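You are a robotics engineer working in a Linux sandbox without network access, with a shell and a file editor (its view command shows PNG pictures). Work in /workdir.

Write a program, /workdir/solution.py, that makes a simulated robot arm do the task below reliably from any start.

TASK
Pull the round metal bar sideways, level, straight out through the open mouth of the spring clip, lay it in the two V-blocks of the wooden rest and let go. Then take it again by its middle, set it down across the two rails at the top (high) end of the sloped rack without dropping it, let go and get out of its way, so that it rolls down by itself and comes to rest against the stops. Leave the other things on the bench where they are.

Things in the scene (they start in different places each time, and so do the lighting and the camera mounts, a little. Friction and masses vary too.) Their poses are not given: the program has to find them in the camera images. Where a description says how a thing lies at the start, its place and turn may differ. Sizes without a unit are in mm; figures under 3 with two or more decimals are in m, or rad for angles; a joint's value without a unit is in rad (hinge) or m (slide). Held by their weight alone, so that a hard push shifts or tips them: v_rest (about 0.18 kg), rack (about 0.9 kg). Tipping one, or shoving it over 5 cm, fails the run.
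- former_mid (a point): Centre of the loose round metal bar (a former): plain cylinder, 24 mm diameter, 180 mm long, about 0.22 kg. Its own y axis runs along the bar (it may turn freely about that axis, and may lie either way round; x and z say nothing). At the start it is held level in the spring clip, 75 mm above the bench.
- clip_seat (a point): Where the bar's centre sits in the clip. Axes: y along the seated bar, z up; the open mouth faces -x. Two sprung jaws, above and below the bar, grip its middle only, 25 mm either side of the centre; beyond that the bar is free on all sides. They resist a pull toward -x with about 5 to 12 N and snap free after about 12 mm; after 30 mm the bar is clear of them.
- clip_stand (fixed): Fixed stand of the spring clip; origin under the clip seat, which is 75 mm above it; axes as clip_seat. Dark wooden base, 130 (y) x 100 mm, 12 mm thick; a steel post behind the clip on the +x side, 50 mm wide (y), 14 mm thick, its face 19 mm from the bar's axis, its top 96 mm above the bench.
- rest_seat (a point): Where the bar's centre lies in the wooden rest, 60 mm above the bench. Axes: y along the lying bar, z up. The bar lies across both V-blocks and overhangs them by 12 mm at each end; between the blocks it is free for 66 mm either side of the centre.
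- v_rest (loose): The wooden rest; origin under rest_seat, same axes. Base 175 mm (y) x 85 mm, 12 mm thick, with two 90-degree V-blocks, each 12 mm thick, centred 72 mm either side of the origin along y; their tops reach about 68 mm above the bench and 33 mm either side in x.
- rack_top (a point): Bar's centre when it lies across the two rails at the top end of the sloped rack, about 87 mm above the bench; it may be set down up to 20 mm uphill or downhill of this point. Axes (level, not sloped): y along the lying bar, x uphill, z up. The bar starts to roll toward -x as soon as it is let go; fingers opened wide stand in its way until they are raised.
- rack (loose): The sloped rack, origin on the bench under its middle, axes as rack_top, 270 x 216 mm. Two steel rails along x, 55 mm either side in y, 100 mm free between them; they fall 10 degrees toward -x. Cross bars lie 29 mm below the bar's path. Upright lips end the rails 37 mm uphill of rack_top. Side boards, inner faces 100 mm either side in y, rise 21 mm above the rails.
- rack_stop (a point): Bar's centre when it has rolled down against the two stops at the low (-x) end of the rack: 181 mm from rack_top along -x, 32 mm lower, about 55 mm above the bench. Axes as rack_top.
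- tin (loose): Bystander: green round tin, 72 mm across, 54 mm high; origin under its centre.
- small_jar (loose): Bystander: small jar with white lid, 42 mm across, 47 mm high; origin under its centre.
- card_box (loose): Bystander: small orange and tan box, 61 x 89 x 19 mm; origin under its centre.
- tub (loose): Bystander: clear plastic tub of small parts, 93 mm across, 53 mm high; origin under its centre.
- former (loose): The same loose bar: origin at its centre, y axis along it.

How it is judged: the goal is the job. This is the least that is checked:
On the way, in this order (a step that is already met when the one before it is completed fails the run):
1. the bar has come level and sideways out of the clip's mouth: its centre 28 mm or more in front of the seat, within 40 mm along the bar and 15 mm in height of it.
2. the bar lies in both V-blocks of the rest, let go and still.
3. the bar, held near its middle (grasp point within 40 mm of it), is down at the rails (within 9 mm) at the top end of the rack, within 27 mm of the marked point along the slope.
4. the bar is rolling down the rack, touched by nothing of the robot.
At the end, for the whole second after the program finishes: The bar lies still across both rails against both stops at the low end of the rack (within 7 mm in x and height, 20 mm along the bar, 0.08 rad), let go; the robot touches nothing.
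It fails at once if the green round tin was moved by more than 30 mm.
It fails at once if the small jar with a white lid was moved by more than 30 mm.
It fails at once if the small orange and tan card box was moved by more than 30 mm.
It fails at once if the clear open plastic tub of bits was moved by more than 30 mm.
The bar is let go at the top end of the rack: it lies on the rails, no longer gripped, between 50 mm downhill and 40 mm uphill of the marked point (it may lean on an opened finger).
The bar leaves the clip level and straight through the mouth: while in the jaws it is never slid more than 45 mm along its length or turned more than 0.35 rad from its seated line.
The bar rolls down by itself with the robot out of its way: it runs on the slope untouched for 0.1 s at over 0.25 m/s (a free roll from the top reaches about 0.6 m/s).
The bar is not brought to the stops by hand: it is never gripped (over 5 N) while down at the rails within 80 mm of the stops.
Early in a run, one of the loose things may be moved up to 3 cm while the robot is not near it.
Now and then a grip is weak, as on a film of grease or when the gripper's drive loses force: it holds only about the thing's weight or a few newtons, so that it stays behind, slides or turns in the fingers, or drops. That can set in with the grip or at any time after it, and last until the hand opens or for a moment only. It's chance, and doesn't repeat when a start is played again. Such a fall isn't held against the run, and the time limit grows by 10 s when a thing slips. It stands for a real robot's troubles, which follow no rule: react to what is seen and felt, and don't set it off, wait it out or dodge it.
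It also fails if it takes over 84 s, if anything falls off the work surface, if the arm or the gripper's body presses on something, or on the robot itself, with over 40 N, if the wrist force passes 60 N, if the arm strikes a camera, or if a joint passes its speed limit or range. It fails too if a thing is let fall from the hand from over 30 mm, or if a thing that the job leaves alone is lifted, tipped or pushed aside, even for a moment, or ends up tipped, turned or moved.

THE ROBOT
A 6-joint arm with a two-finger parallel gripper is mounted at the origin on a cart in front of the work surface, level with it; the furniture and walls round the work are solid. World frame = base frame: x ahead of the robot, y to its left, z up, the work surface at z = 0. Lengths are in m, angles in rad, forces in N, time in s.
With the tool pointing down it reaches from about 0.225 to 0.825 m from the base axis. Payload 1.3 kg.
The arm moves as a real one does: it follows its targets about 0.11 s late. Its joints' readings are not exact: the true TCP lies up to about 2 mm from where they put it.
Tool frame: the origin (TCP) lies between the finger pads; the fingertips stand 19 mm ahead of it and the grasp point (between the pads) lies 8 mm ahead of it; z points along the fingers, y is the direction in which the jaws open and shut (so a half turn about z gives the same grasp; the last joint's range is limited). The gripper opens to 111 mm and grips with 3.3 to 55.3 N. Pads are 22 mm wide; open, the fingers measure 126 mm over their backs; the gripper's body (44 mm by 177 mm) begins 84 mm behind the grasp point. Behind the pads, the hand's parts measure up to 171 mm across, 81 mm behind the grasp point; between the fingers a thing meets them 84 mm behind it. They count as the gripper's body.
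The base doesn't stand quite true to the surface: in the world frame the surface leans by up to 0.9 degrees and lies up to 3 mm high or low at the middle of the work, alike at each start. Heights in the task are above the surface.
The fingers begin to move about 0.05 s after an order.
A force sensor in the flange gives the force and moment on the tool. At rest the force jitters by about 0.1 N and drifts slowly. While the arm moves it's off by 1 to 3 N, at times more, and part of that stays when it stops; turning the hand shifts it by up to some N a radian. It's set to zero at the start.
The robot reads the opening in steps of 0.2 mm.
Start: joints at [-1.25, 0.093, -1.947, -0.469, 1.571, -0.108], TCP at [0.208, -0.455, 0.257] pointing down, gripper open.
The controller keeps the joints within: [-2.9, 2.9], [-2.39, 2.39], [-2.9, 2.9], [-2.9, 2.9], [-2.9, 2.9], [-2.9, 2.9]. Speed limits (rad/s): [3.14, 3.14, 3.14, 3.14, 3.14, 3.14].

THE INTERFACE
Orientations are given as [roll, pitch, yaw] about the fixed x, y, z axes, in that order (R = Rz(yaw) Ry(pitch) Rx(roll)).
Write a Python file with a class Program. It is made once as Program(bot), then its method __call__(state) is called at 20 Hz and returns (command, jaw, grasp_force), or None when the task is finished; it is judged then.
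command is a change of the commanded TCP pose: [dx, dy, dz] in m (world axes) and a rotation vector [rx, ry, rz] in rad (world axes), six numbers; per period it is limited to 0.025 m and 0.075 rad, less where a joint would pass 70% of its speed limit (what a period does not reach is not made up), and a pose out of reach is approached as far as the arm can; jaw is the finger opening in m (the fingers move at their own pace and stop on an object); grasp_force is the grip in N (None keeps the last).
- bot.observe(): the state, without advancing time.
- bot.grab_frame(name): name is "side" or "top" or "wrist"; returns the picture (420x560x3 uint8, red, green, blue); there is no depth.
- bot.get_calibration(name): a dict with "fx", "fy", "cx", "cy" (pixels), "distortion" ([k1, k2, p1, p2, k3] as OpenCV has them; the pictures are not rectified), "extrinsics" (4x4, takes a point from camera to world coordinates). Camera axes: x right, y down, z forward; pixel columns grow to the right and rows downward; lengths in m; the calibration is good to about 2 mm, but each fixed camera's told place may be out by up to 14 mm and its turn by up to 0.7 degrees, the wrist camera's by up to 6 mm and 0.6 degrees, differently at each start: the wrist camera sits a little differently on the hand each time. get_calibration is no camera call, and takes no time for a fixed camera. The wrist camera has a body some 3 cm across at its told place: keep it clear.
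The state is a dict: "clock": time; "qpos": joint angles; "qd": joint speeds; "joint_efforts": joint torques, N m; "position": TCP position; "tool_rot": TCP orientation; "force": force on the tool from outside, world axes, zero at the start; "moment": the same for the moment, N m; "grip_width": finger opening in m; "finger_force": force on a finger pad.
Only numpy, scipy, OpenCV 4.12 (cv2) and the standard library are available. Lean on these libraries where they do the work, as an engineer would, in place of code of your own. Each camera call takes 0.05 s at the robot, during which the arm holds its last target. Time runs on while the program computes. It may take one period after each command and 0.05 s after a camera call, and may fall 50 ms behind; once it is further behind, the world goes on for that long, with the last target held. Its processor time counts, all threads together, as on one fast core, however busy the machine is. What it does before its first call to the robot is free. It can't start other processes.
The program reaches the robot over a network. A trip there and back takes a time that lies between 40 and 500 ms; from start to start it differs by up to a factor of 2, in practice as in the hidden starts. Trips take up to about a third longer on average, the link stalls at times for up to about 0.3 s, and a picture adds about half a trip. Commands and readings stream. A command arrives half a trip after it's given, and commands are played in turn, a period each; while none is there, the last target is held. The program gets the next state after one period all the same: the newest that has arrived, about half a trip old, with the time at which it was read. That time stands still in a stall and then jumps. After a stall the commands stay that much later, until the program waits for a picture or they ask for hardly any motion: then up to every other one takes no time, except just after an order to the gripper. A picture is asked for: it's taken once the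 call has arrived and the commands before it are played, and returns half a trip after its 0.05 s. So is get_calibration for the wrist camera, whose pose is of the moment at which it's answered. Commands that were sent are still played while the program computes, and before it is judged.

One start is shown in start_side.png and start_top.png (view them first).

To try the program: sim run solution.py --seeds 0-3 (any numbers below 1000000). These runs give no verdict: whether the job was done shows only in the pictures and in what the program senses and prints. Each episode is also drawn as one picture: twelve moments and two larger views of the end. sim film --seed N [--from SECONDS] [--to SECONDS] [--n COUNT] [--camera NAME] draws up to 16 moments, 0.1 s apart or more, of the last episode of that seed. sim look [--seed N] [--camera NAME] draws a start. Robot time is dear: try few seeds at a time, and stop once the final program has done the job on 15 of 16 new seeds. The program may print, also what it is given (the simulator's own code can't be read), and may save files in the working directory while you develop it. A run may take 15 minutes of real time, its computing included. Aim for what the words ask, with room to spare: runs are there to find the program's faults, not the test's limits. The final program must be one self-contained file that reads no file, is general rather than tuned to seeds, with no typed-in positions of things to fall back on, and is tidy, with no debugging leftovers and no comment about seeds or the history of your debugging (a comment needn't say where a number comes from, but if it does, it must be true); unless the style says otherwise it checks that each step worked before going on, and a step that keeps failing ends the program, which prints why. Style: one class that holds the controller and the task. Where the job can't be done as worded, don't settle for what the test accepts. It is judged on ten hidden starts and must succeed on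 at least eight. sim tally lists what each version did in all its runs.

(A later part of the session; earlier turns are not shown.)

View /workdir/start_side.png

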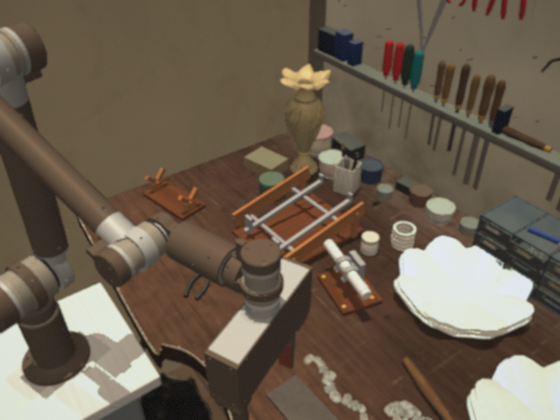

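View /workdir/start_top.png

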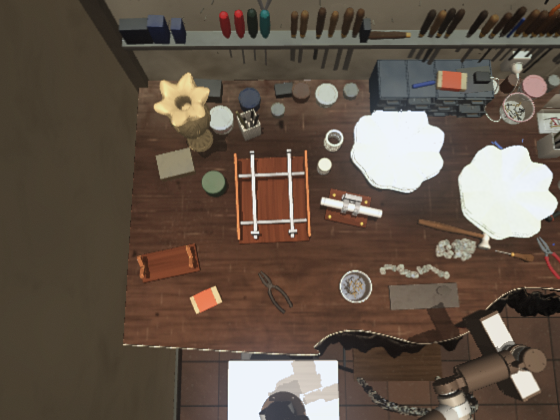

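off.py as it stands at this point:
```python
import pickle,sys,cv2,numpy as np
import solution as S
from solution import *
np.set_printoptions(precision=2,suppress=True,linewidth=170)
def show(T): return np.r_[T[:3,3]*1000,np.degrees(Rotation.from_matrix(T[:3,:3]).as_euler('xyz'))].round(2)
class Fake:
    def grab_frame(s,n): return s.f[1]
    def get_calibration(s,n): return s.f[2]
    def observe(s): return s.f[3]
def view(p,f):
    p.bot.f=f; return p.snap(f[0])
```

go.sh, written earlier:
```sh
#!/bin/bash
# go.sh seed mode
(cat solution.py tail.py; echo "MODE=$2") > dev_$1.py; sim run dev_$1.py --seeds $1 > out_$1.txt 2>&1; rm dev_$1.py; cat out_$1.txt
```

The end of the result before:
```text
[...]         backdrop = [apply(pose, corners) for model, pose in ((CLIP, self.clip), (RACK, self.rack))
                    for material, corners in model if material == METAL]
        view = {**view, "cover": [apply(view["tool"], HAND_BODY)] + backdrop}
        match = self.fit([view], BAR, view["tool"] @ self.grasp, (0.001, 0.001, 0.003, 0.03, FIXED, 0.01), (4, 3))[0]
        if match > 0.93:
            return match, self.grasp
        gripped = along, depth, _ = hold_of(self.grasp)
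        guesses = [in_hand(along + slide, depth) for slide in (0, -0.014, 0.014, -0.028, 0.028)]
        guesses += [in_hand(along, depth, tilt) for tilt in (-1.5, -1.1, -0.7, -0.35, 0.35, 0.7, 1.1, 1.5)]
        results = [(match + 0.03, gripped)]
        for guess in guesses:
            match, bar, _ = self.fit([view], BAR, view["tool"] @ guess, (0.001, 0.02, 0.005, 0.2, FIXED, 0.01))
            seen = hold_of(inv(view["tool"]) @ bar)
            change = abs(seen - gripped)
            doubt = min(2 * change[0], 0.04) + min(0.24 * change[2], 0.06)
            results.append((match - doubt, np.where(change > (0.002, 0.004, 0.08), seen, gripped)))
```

```bash
cd /workdir; sim run solution.py --seeds 100-105 2>&1 | tee val1.txt
```

```text
seed 100: ran (42.34 s, 1.61 s of it while the program computed)
  peaks (forces smoothed over 0.04 s; joint_speed as a share of its limit): {'wrist_N': 6.54, 'joint_speed': 0.43}
  printed:
    [  8.9 s] done: measure the clip
    [ 14.3 s] done: pull the bar from the clip
    [ 25.5 s] done: lay the bar in the rest
    [ 41.0 s] the bar lies [-3.4 -1.5 -2.2] mm from rack_stop
    [ 41.0 s] done: roll the bar down the rack
seed 101: ran (43.38 s, 1.08 s of it while the program computed)
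  peaks (forces smoothed over 0.04 s; joint_speed as a share of its limit): {'wrist_N': 6.3, 'joint_speed': 0.43}
  printed:
    [  8.9 s] done: measure the clip
    [ 14.3 s] done: pull the bar from the clip
    [ 25.2 s] done: lay the bar in the rest
    [ 42.0 s] the bar lies [-2.3 -0.3 -1.5] mm from rack_stop
    [ 42.0 s] done: roll the bar down the rack
seed 102: ran (42.08 s, 1.32 s of it while the program computed)
  peaks (forces smoothed over 0.04 s; joint_speed as a share of its limit): {'wrist_N': 6.12, 'joint_speed': 0.42}
  printed:
    [  9.1 s] done: measure the clip
    [ 14.6 s] done: pull the bar from the clip
    [ 25.1 s] done: lay the bar in the rest
    [ 40.7 s] the bar lies [-2.9 -0.6 -1.7] mm from rack_stop
    [ 40.7 s] done: roll the bar down the rack
seed 103: ran (43.65 s, 1.38 s of it while the program computed)
  peaks (forces smoothed over 0.04 s; joint_speed as a share of its limit): {'wrist_N': 6.29, 'joint_speed': 0.42}
  printed:
    [  8.9 s] done: measure the clip
    [ 14.3 s] done: pull the bar from the clip
    [ 25.8 s] done: lay the bar in the rest
    [ 42.3 s] the bar lies [-2.7 -0.9 -2.3] mm from rack_stop
    [ 42.3 s] done: roll the bar down the rack
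seed 104: ran (43.34 s, 1.75 s of it while the program computed)
  peaks (forces smoothed over 0.04 s; joint_speed as a share of its limit): {'wrist_N': 7.21, 'joint_speed': 0.45}
  printed:
    [  7.5 s] done: measure the clip
    [ 13.3 s] done: pull the bar from the clip
    [ 25.1 s] done: lay the bar in the rest
    [ 42.0 s] the bar lies [-2.6 -0.4 -2.2] mm from rack_stop
    [ 42.0 s] done: roll the bar down the rack
seed 105: ran (42.81 s, 1.09 s of it while the program computed)
  peaks (forces smoothed over 0.04 s; joint_speed as a share of its limit): {'wrist_N': 7.17, 'joint_speed': 0.43}
  printed:
    [  7.3 s] done: measure the clip
    [ 14.6 s] done: pull the bar from the clip
    [ 25.7 s] done: lay the bar in the rest
    [ 41.5 s] the bar lies [-3.1 -0.9 -2.2] mm from rack_stop
    [ 41.5 s] done: roll the bar down the rack
seed 100 drawn, picture: /workdir/pics/film_34_100.png
seed 101 drawn, picture: /workdir/pics/film_34_101.png
seed 102 drawn, picture: /workdir/pics/film_34_102.png
seed 103 drawn, picture: /workdir/pics/film_34_103.png
seed 104 drawn, picture: /workdir/pics/film_34_104.png
seed 105 drawn, picture: /workdir/pics/film_34_105.png
6 run
```

```bash
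cd /workdir; sim film --seed 102 --from 36.6 --to 38.8 --n 12 --camera wrist; sim film --seed 102 --from 12.6 --to 14.2 --n 9 --camera wrist; ls -t pics | head -3
```

```text
picture: /workdir/pics/part_3_102.png
picture: /workdir/pics/part_4_102.png
part_4_102.png
part_3_102.png
film_34_105.png
```

View /workdir/pics/part_3_102.png

View /workdir/pics/part_4_102.png

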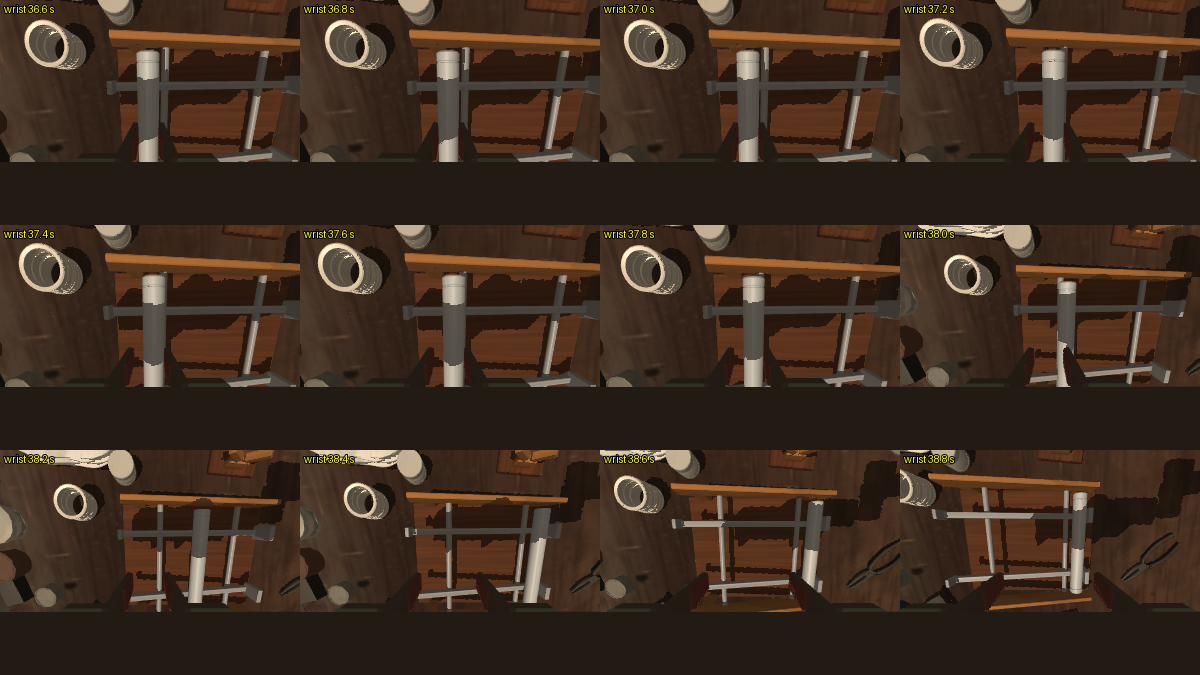

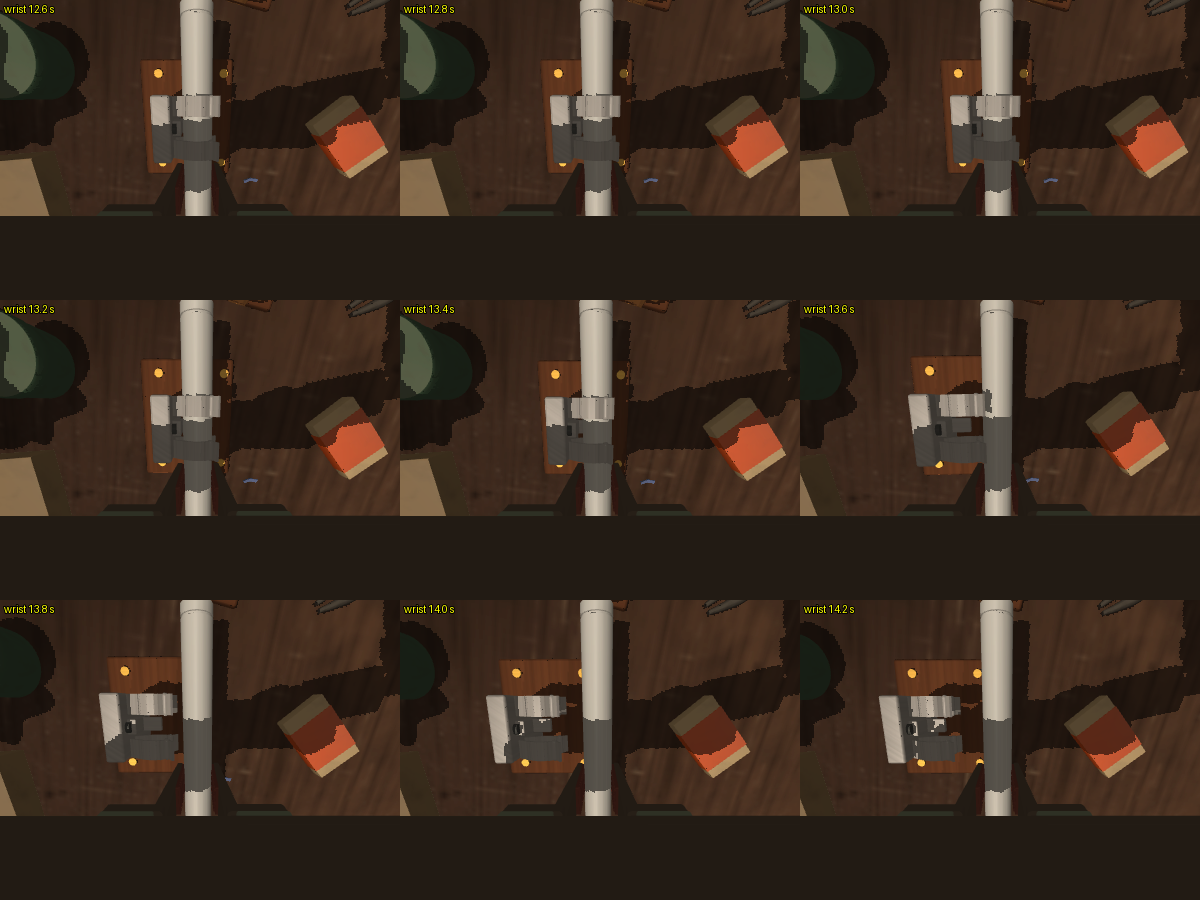

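```bash
cd /workdir; sim run solution.py --seeds 106-110 > val2.txt 2>&1;  sim run solution.py --seeds 111-115 > val3.txt 2>&1; cat val2.txt val3.txt | grep -v -e 'printed' -e 'done: measure'
```

```text
seed 106: ran (42.13 s, 1.35 s of it while the program computed)
  peaks (forces smoothed over 0.04 s; joint_speed as a share of its limit): {'wrist_N': 7.08, 'joint_speed': 0.43}
    [ 13.4 s] done: pull the bar from the clip
    [ 24.6 s] done: lay the bar in the rest
    [ 40.8 s] the bar lies [-1.9 -0.7 -2.1] mm from rack_stop
    [ 40.8 s] done: roll the bar down the rack
seed 107: ran (41.09 s, 1.13 s of it while the program computed)
  peaks (forces smoothed over 0.04 s; joint_speed as a share of its limit): {'wrist_N': 6.21, 'joint_speed': 0.43}
    [ 12.7 s] done: pull the bar from the clip
    [ 23.8 s] done: lay the bar in the rest
    [ 39.8 s] the bar lies [-2.  -0.7 -1.6] mm from rack_stop
    [ 39.8 s] done: roll the bar down the rack
seed 108: ran (41.81 s, 1.27 s of it while the program computed)
  peaks (forces smoothed over 0.04 s; joint_speed as a share of its limit): {'wrist_N': 6.09, 'joint_speed': 0.43}
    [ 12.6 s] done: pull the bar from the clip
    [ 24.5 s] done: lay the bar in the rest
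    [ 40.5 s] the bar lies [-2.6 -0.5 -2.2] mm from rack_stop
    [ 40.5 s] done: roll the bar down the rack
seed 109: ran (42.31 s, 1.42 s of it while the program computed)
  peaks (forces smoothed over 0.04 s; joint_speed as a share of its limit): {'wrist_N': 6.31, 'joint_speed': 0.43}
    [ 14.4 s] done: pull the bar from the clip
    [ 24.9 s] done: lay the bar in the rest
    [ 41.0 s] the bar lies [-2.  -1.9 -0.8] mm from rack_stop
    [ 41.0 s] done: roll the bar down the rack
seed 110: ran (46.0 s, 1.86 s of it while the program computed)
  peaks (forces smoothed over 0.04 s; joint_speed as a share of its limit): {'wrist_N': 6.14, 'joint_speed': 0.42}
    [ 13.5 s] the grip is weak
    [ 16.4 s] done: pull the bar from the clip
    [ 27.1 s] done: lay the bar in the rest
    [ 44.7 s] the bar lies [-1.4 -1.3 -1.5] mm from rack_stop
    [ 44.7 s] done: roll the bar down the rack
seed 106 drawn, picture: /workdir/pics/film_39_106.png
seed 107 drawn, picture: /workdir/pics/film_39_107.png
seed 108 drawn, picture: /workdir/pics/film_39_108.png
seed 109 drawn, picture: /workdir/pics/film_39_109.png
seed 110 drawn, picture: /workdir/pics/film_39_110.png
5 run
seed 111: ran (42.15 s, 1.35 s of it while the program computed)
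  peaks (forces smoothed over 0.04 s; joint_speed as a share of its limit): {'wrist_N': 6.68, 'joint_speed': 0.44}
    [ 13.2 s] done: pull the bar from the clip
    [ 24.5 s] done: lay the bar in the rest
    [ 40.8 s] the bar lies [-3.7 -0.4 -2. ] mm from rack_stop
    [ 40.8 s] done: roll the bar down the rack
seed 112: ran (53.89 s, 1.6 s of it while the program computed)
  peaks (forces smoothed over 0.04 s; joint_speed as a share of its limit): {'wrist_N': 5.96, 'joint_speed': 0.44}
    [ 12.4 s] the grip is weak
    [ 16.0 s] the fingers did not get a firm hold of the bar
    [ 25.3 s] done: pull the bar from the clip
    [ 36.5 s] done: lay the bar in the rest
    [ 52.5 s] the bar lies [-3.3 -1.2 -2. ] mm from rack_stop
    [ 52.5 s] done: roll the bar down the rack
seed 113: ran (42.23 s, 1.73 s of it while the program computed)
  peaks (forces smoothed over 0.04 s; joint_speed as a share of its limit): {'wrist_N': 6.62, 'joint_speed': 0.43}
    [ 12.9 s] done: pull the bar from the clip
    [ 24.2 s] done: lay the bar in the rest
    [ 40.9 s] the bar lies [-3.2 -0.4 -0.9] mm from rack_stop
    [ 40.9 s] done: roll the bar down the rack
seed 114: ran (42.28 s, 1.56 s of it while the program computed)
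  peaks (forces smoothed over 0.04 s; joint_speed as a share of its limit): {'wrist_N': 5.84, 'joint_speed': 0.43}
    [ 14.1 s] done: pull the bar from the clip
    [ 24.9 s] done: lay the bar in the rest
    [ 40.9 s] the bar lies [-3.1 -0.5 -1.9] mm from rack_stop
    [ 40.9 s] done: roll the bar down the rack
seed 115: ran (42.12 s, 1.88 s of it while the program computed)
  peaks (forces smoothed over 0.04 s; joint_speed as a share of its limit): {'wrist_N': 5.87, 'joint_speed': 0.43}
    [ 14.7 s] done: pull the bar from the clip
    [ 25.3 s] done: lay the bar in the rest
    [ 40.8 s] the bar lies [-1.8 -1.3 -1.1] mm from rack_stop
    [ 40.8 s] done: roll the bar down the rack
seed 111 drawn, picture: /workdir/pics/film_44_111.png
seed 112 drawn, picture: /workdir/pics/film_44_112.png
seed 113 drawn, picture: /workdir/pics/film_44_113.png
seed 114 drawn, picture: /workdir/pics/film_44_114.png
seed 115 drawn, picture: /workdir/pics/film_44_115.png
5 run
```

```bash
cd /workdir; python3 -c "
import cv2,glob,numpy as np
I=[]
for s in range(100,116):
    im=cv2.imread(glob.glob(f'pics/film_*_{s}.png')[0])[675:]
    t=np.hstack([cv2.resize(im[:300,100:500],(260,195)),cv2.resize(im[110:380,720:1080],(260,195))]); cv2.putText(t,str(s),(3,18),0,.6,(0,255,0),2); I.append(t)
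cv2.imwrite('m.png',np.vstack([np.hstack(I[i:i+4]) for i in range(0,16,4)]))"; sim tally solution.py; sim tally | tail -30; awk 'length>120' solution.py; grep -n -i -e seed -e debug solution.py
```

View /workdir/m.png

```text
versions 1-6: 11 runs
version 7, dev_6.py: 1 runs, on seeds 6; peak wrist force 9 N, highest fall 69 mm, largest shift of a thing to be left alone 0 mm
version 8, dev_7.py: 1 runs, on seeds 7; peak wrist force 22 N, highest fall 0 mm, largest shift of a thing to be left alone 0 mm
version 9, dev_8.py: 1 runs, on seeds 8; peak wrist force 29 N, highest fall 0 mm, largest shift of a thing to be left alone 0 mm
version 10, dev_9.py: 1 runs, on seeds 9; peak wrist force 6 N, highest fall 86 mm, largest shift of a thing to be left alone 0 mm
version 11, dev_10.py: 1 runs, on seeds 10; peak wrist force 19 N, highest fall 90 mm, largest shift of a thing to be left alone 0 mm
version 12, dev.py: 6 runs, on seeds 11-16; peak wrist force 25 N, highest fall 0 mm, largest shift of a thing to be left alone 0 mm
version 13, dev_17.py: 1 runs, on seeds 17; peak wrist force 12 N, highest fall 0 mm, largest shift of a thing to be left alone 0 mm
version 14, dev_18.py: 1 runs, on seeds 18; peak wrist force 24 N, highest fall 24 mm, largest shift of a thing to be left alone 5 mm
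version 15, dev_19.py: 1 runs, on seeds 19; peak wrist force 14 N, highest fall 0 mm, largest shift of a thing to be left alone 0 mm
version 16, dev_20.py: 2 runs, on seeds 18,20; peak wrist force 26 N, highest fall 23 mm, largest shift of a thing to be left alone 10 mm
version 17, dev_21.py: 1 runs, on seeds 21; peak wrist force 2 N, highest fall 0 mm, largest shift of a thing to be left alone 0 mm
version 18, solution.py as it stands: 16 runs, on seeds 100-115; peak wrist force 7 N, highest fall 0 mm, largest shift of a thing to be left alone 0 mm
versions 1-6: 11 runs
version 7, dev_6.py: 1 runs, on seeds 6; peak wrist force 9 N, highest fall 69 mm, largest shift of a thing to be left alone 0 mm
version 8, dev_7.py: 1 runs, on seeds 7; peak wrist force 22 N, highest fall 0 mm, largest shift of a thing to be left alone 0 mm
version 9, dev_8.py: 1 runs, on seeds 8; peak wrist force 29 N, highest fall 0 mm, largest shift of a thing to be left alone 0 mm
version 10, dev_9.py: 1 runs, on seeds 9; peak wrist force 6 N, highest fall 86 mm, largest shift of a thing to be left alone 0 mm
version 11, dev_10.py: 1 runs, on seeds 10; peak wrist force 19 N, highest fall 90 mm, largest shift of a thing to be left alone 0 mm
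version 12, dev.py: 6 runs, on seeds 11-16; peak wrist force 25 N, highest fall 0 mm, largest shift of a thing to be left alone 0 mm
version 13, dev_17.py: 1 runs, on seeds 17; peak wrist force 12 N, highest fall 0 mm, largest shift of a thing to be left alone 0 mm
version 14, dev_18.py: 1 runs, on seeds 18; peak wrist force 24 N, highest fall 24 mm, largest shift of a thing to be left alone 5 mm
version 15, dev_19.py: 1 runs, on seeds 19; peak wrist force 14 N, highest fall 0 mm, largest shift of a thing to be left alone 0 mm
version 16, dev_20.py: 2 runs, on seeds 18,20; peak wrist force 26 N, highest fall 23 mm, largest shift of a thing to be left alone 10 mm
version 17, dev_21.py: 1 runs, on seeds 21; peak wrist force 2 N, highest fall 0 mm, largest shift of a thing to be left alone 0 mm
version 18, solution.py as it stands: 16 runs, on seeds 100-115; peak wrist force 7 N, highest fall 0 mm, largest shift of a thing to be left alone 0 mm
```

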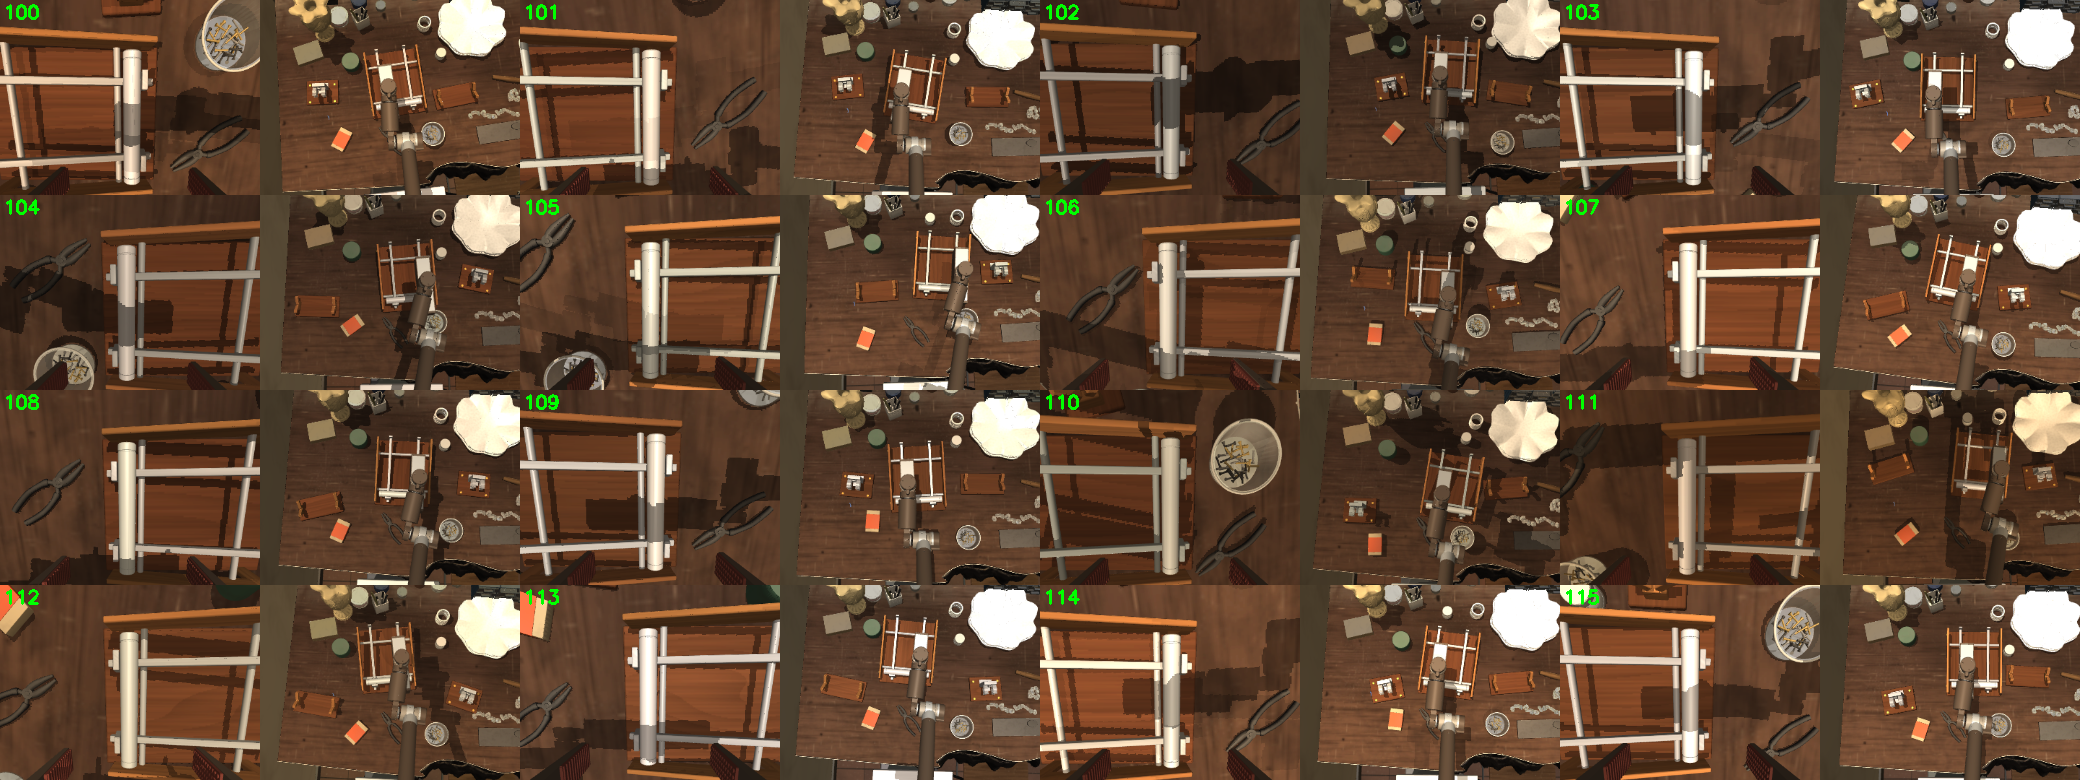

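```bash
cd /workdir; cat > t5.py <<'E'
from off import *
import glob
for fn in sorted(glob.glob('d/r*.pkl')):
    L,F=pickle.load(open(fn,'rb')); tops=[i for i,f in enumerate(F) if f[0]=='top' and i+2<len(F)][1:]
    if not tops: continue
    p=Program(Fake()); p.bot.f=F[0]; p.survey(); q=[]
    def look(*a,**k):
        return view(p,q.pop(0)); yield
    def noop(*a,**k):
        return; yield
    p.look=look; p.go=p.rise=noop
    q[:]=F[1:3]; list(p.measure_clip())
    for i in tops:
        p.bar=None; p.last_felt=frame((0,0,.2)); p.bot.f=F[i]; q[:]=F[i+1:i+3]; list(p.find_bar())
        print(fn,i,None if p.bar is None else show(p.bar))
E
python3 t5.py; mkdir -p dev && mv probe.py v.py v1.py vis.py tune.py t[2-5].py off.py tail.py dev.py frames.py trace.py go.sh out*.txt val*.txt m.png m2.png d dev/; ls
```

```text
d/r452_275.pkl 5 [362.24 296.9   12.12  -0.74   0.     0.08]
d/r515_300.pkl 9 [294.66 176.8    9.6   -0.87  -0.    -0.03]
d/r539_269.pkl 4 [424.24 255.79  13.6   -0.31  -0.34 172.12]
d/r548_240.pkl 5 [404.38 -16.95  11.17   0.49  -0.   170.18]
d/r557_275.pkl 8 [456.29   6.54  58.69  -0.25  -0.   171.24]
d/r560_312.pkl 9 [ 473.2  -198.3    13.34   -1.02    0.01    0.85]
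d/r569_282.pkl 5 [473.33  -3.63  44.54  14.94   0.08  18.33]
d/r569_282.pkl 9 [396.5  318.83  10.85  -0.93  -0.    -0.04]
d/r578_339.pkl 9 [ 476.22 -251.06   14.15   -0.86   -0.     -0.12]
dev
pics
solution.py
start_side.png
start_top.png
```

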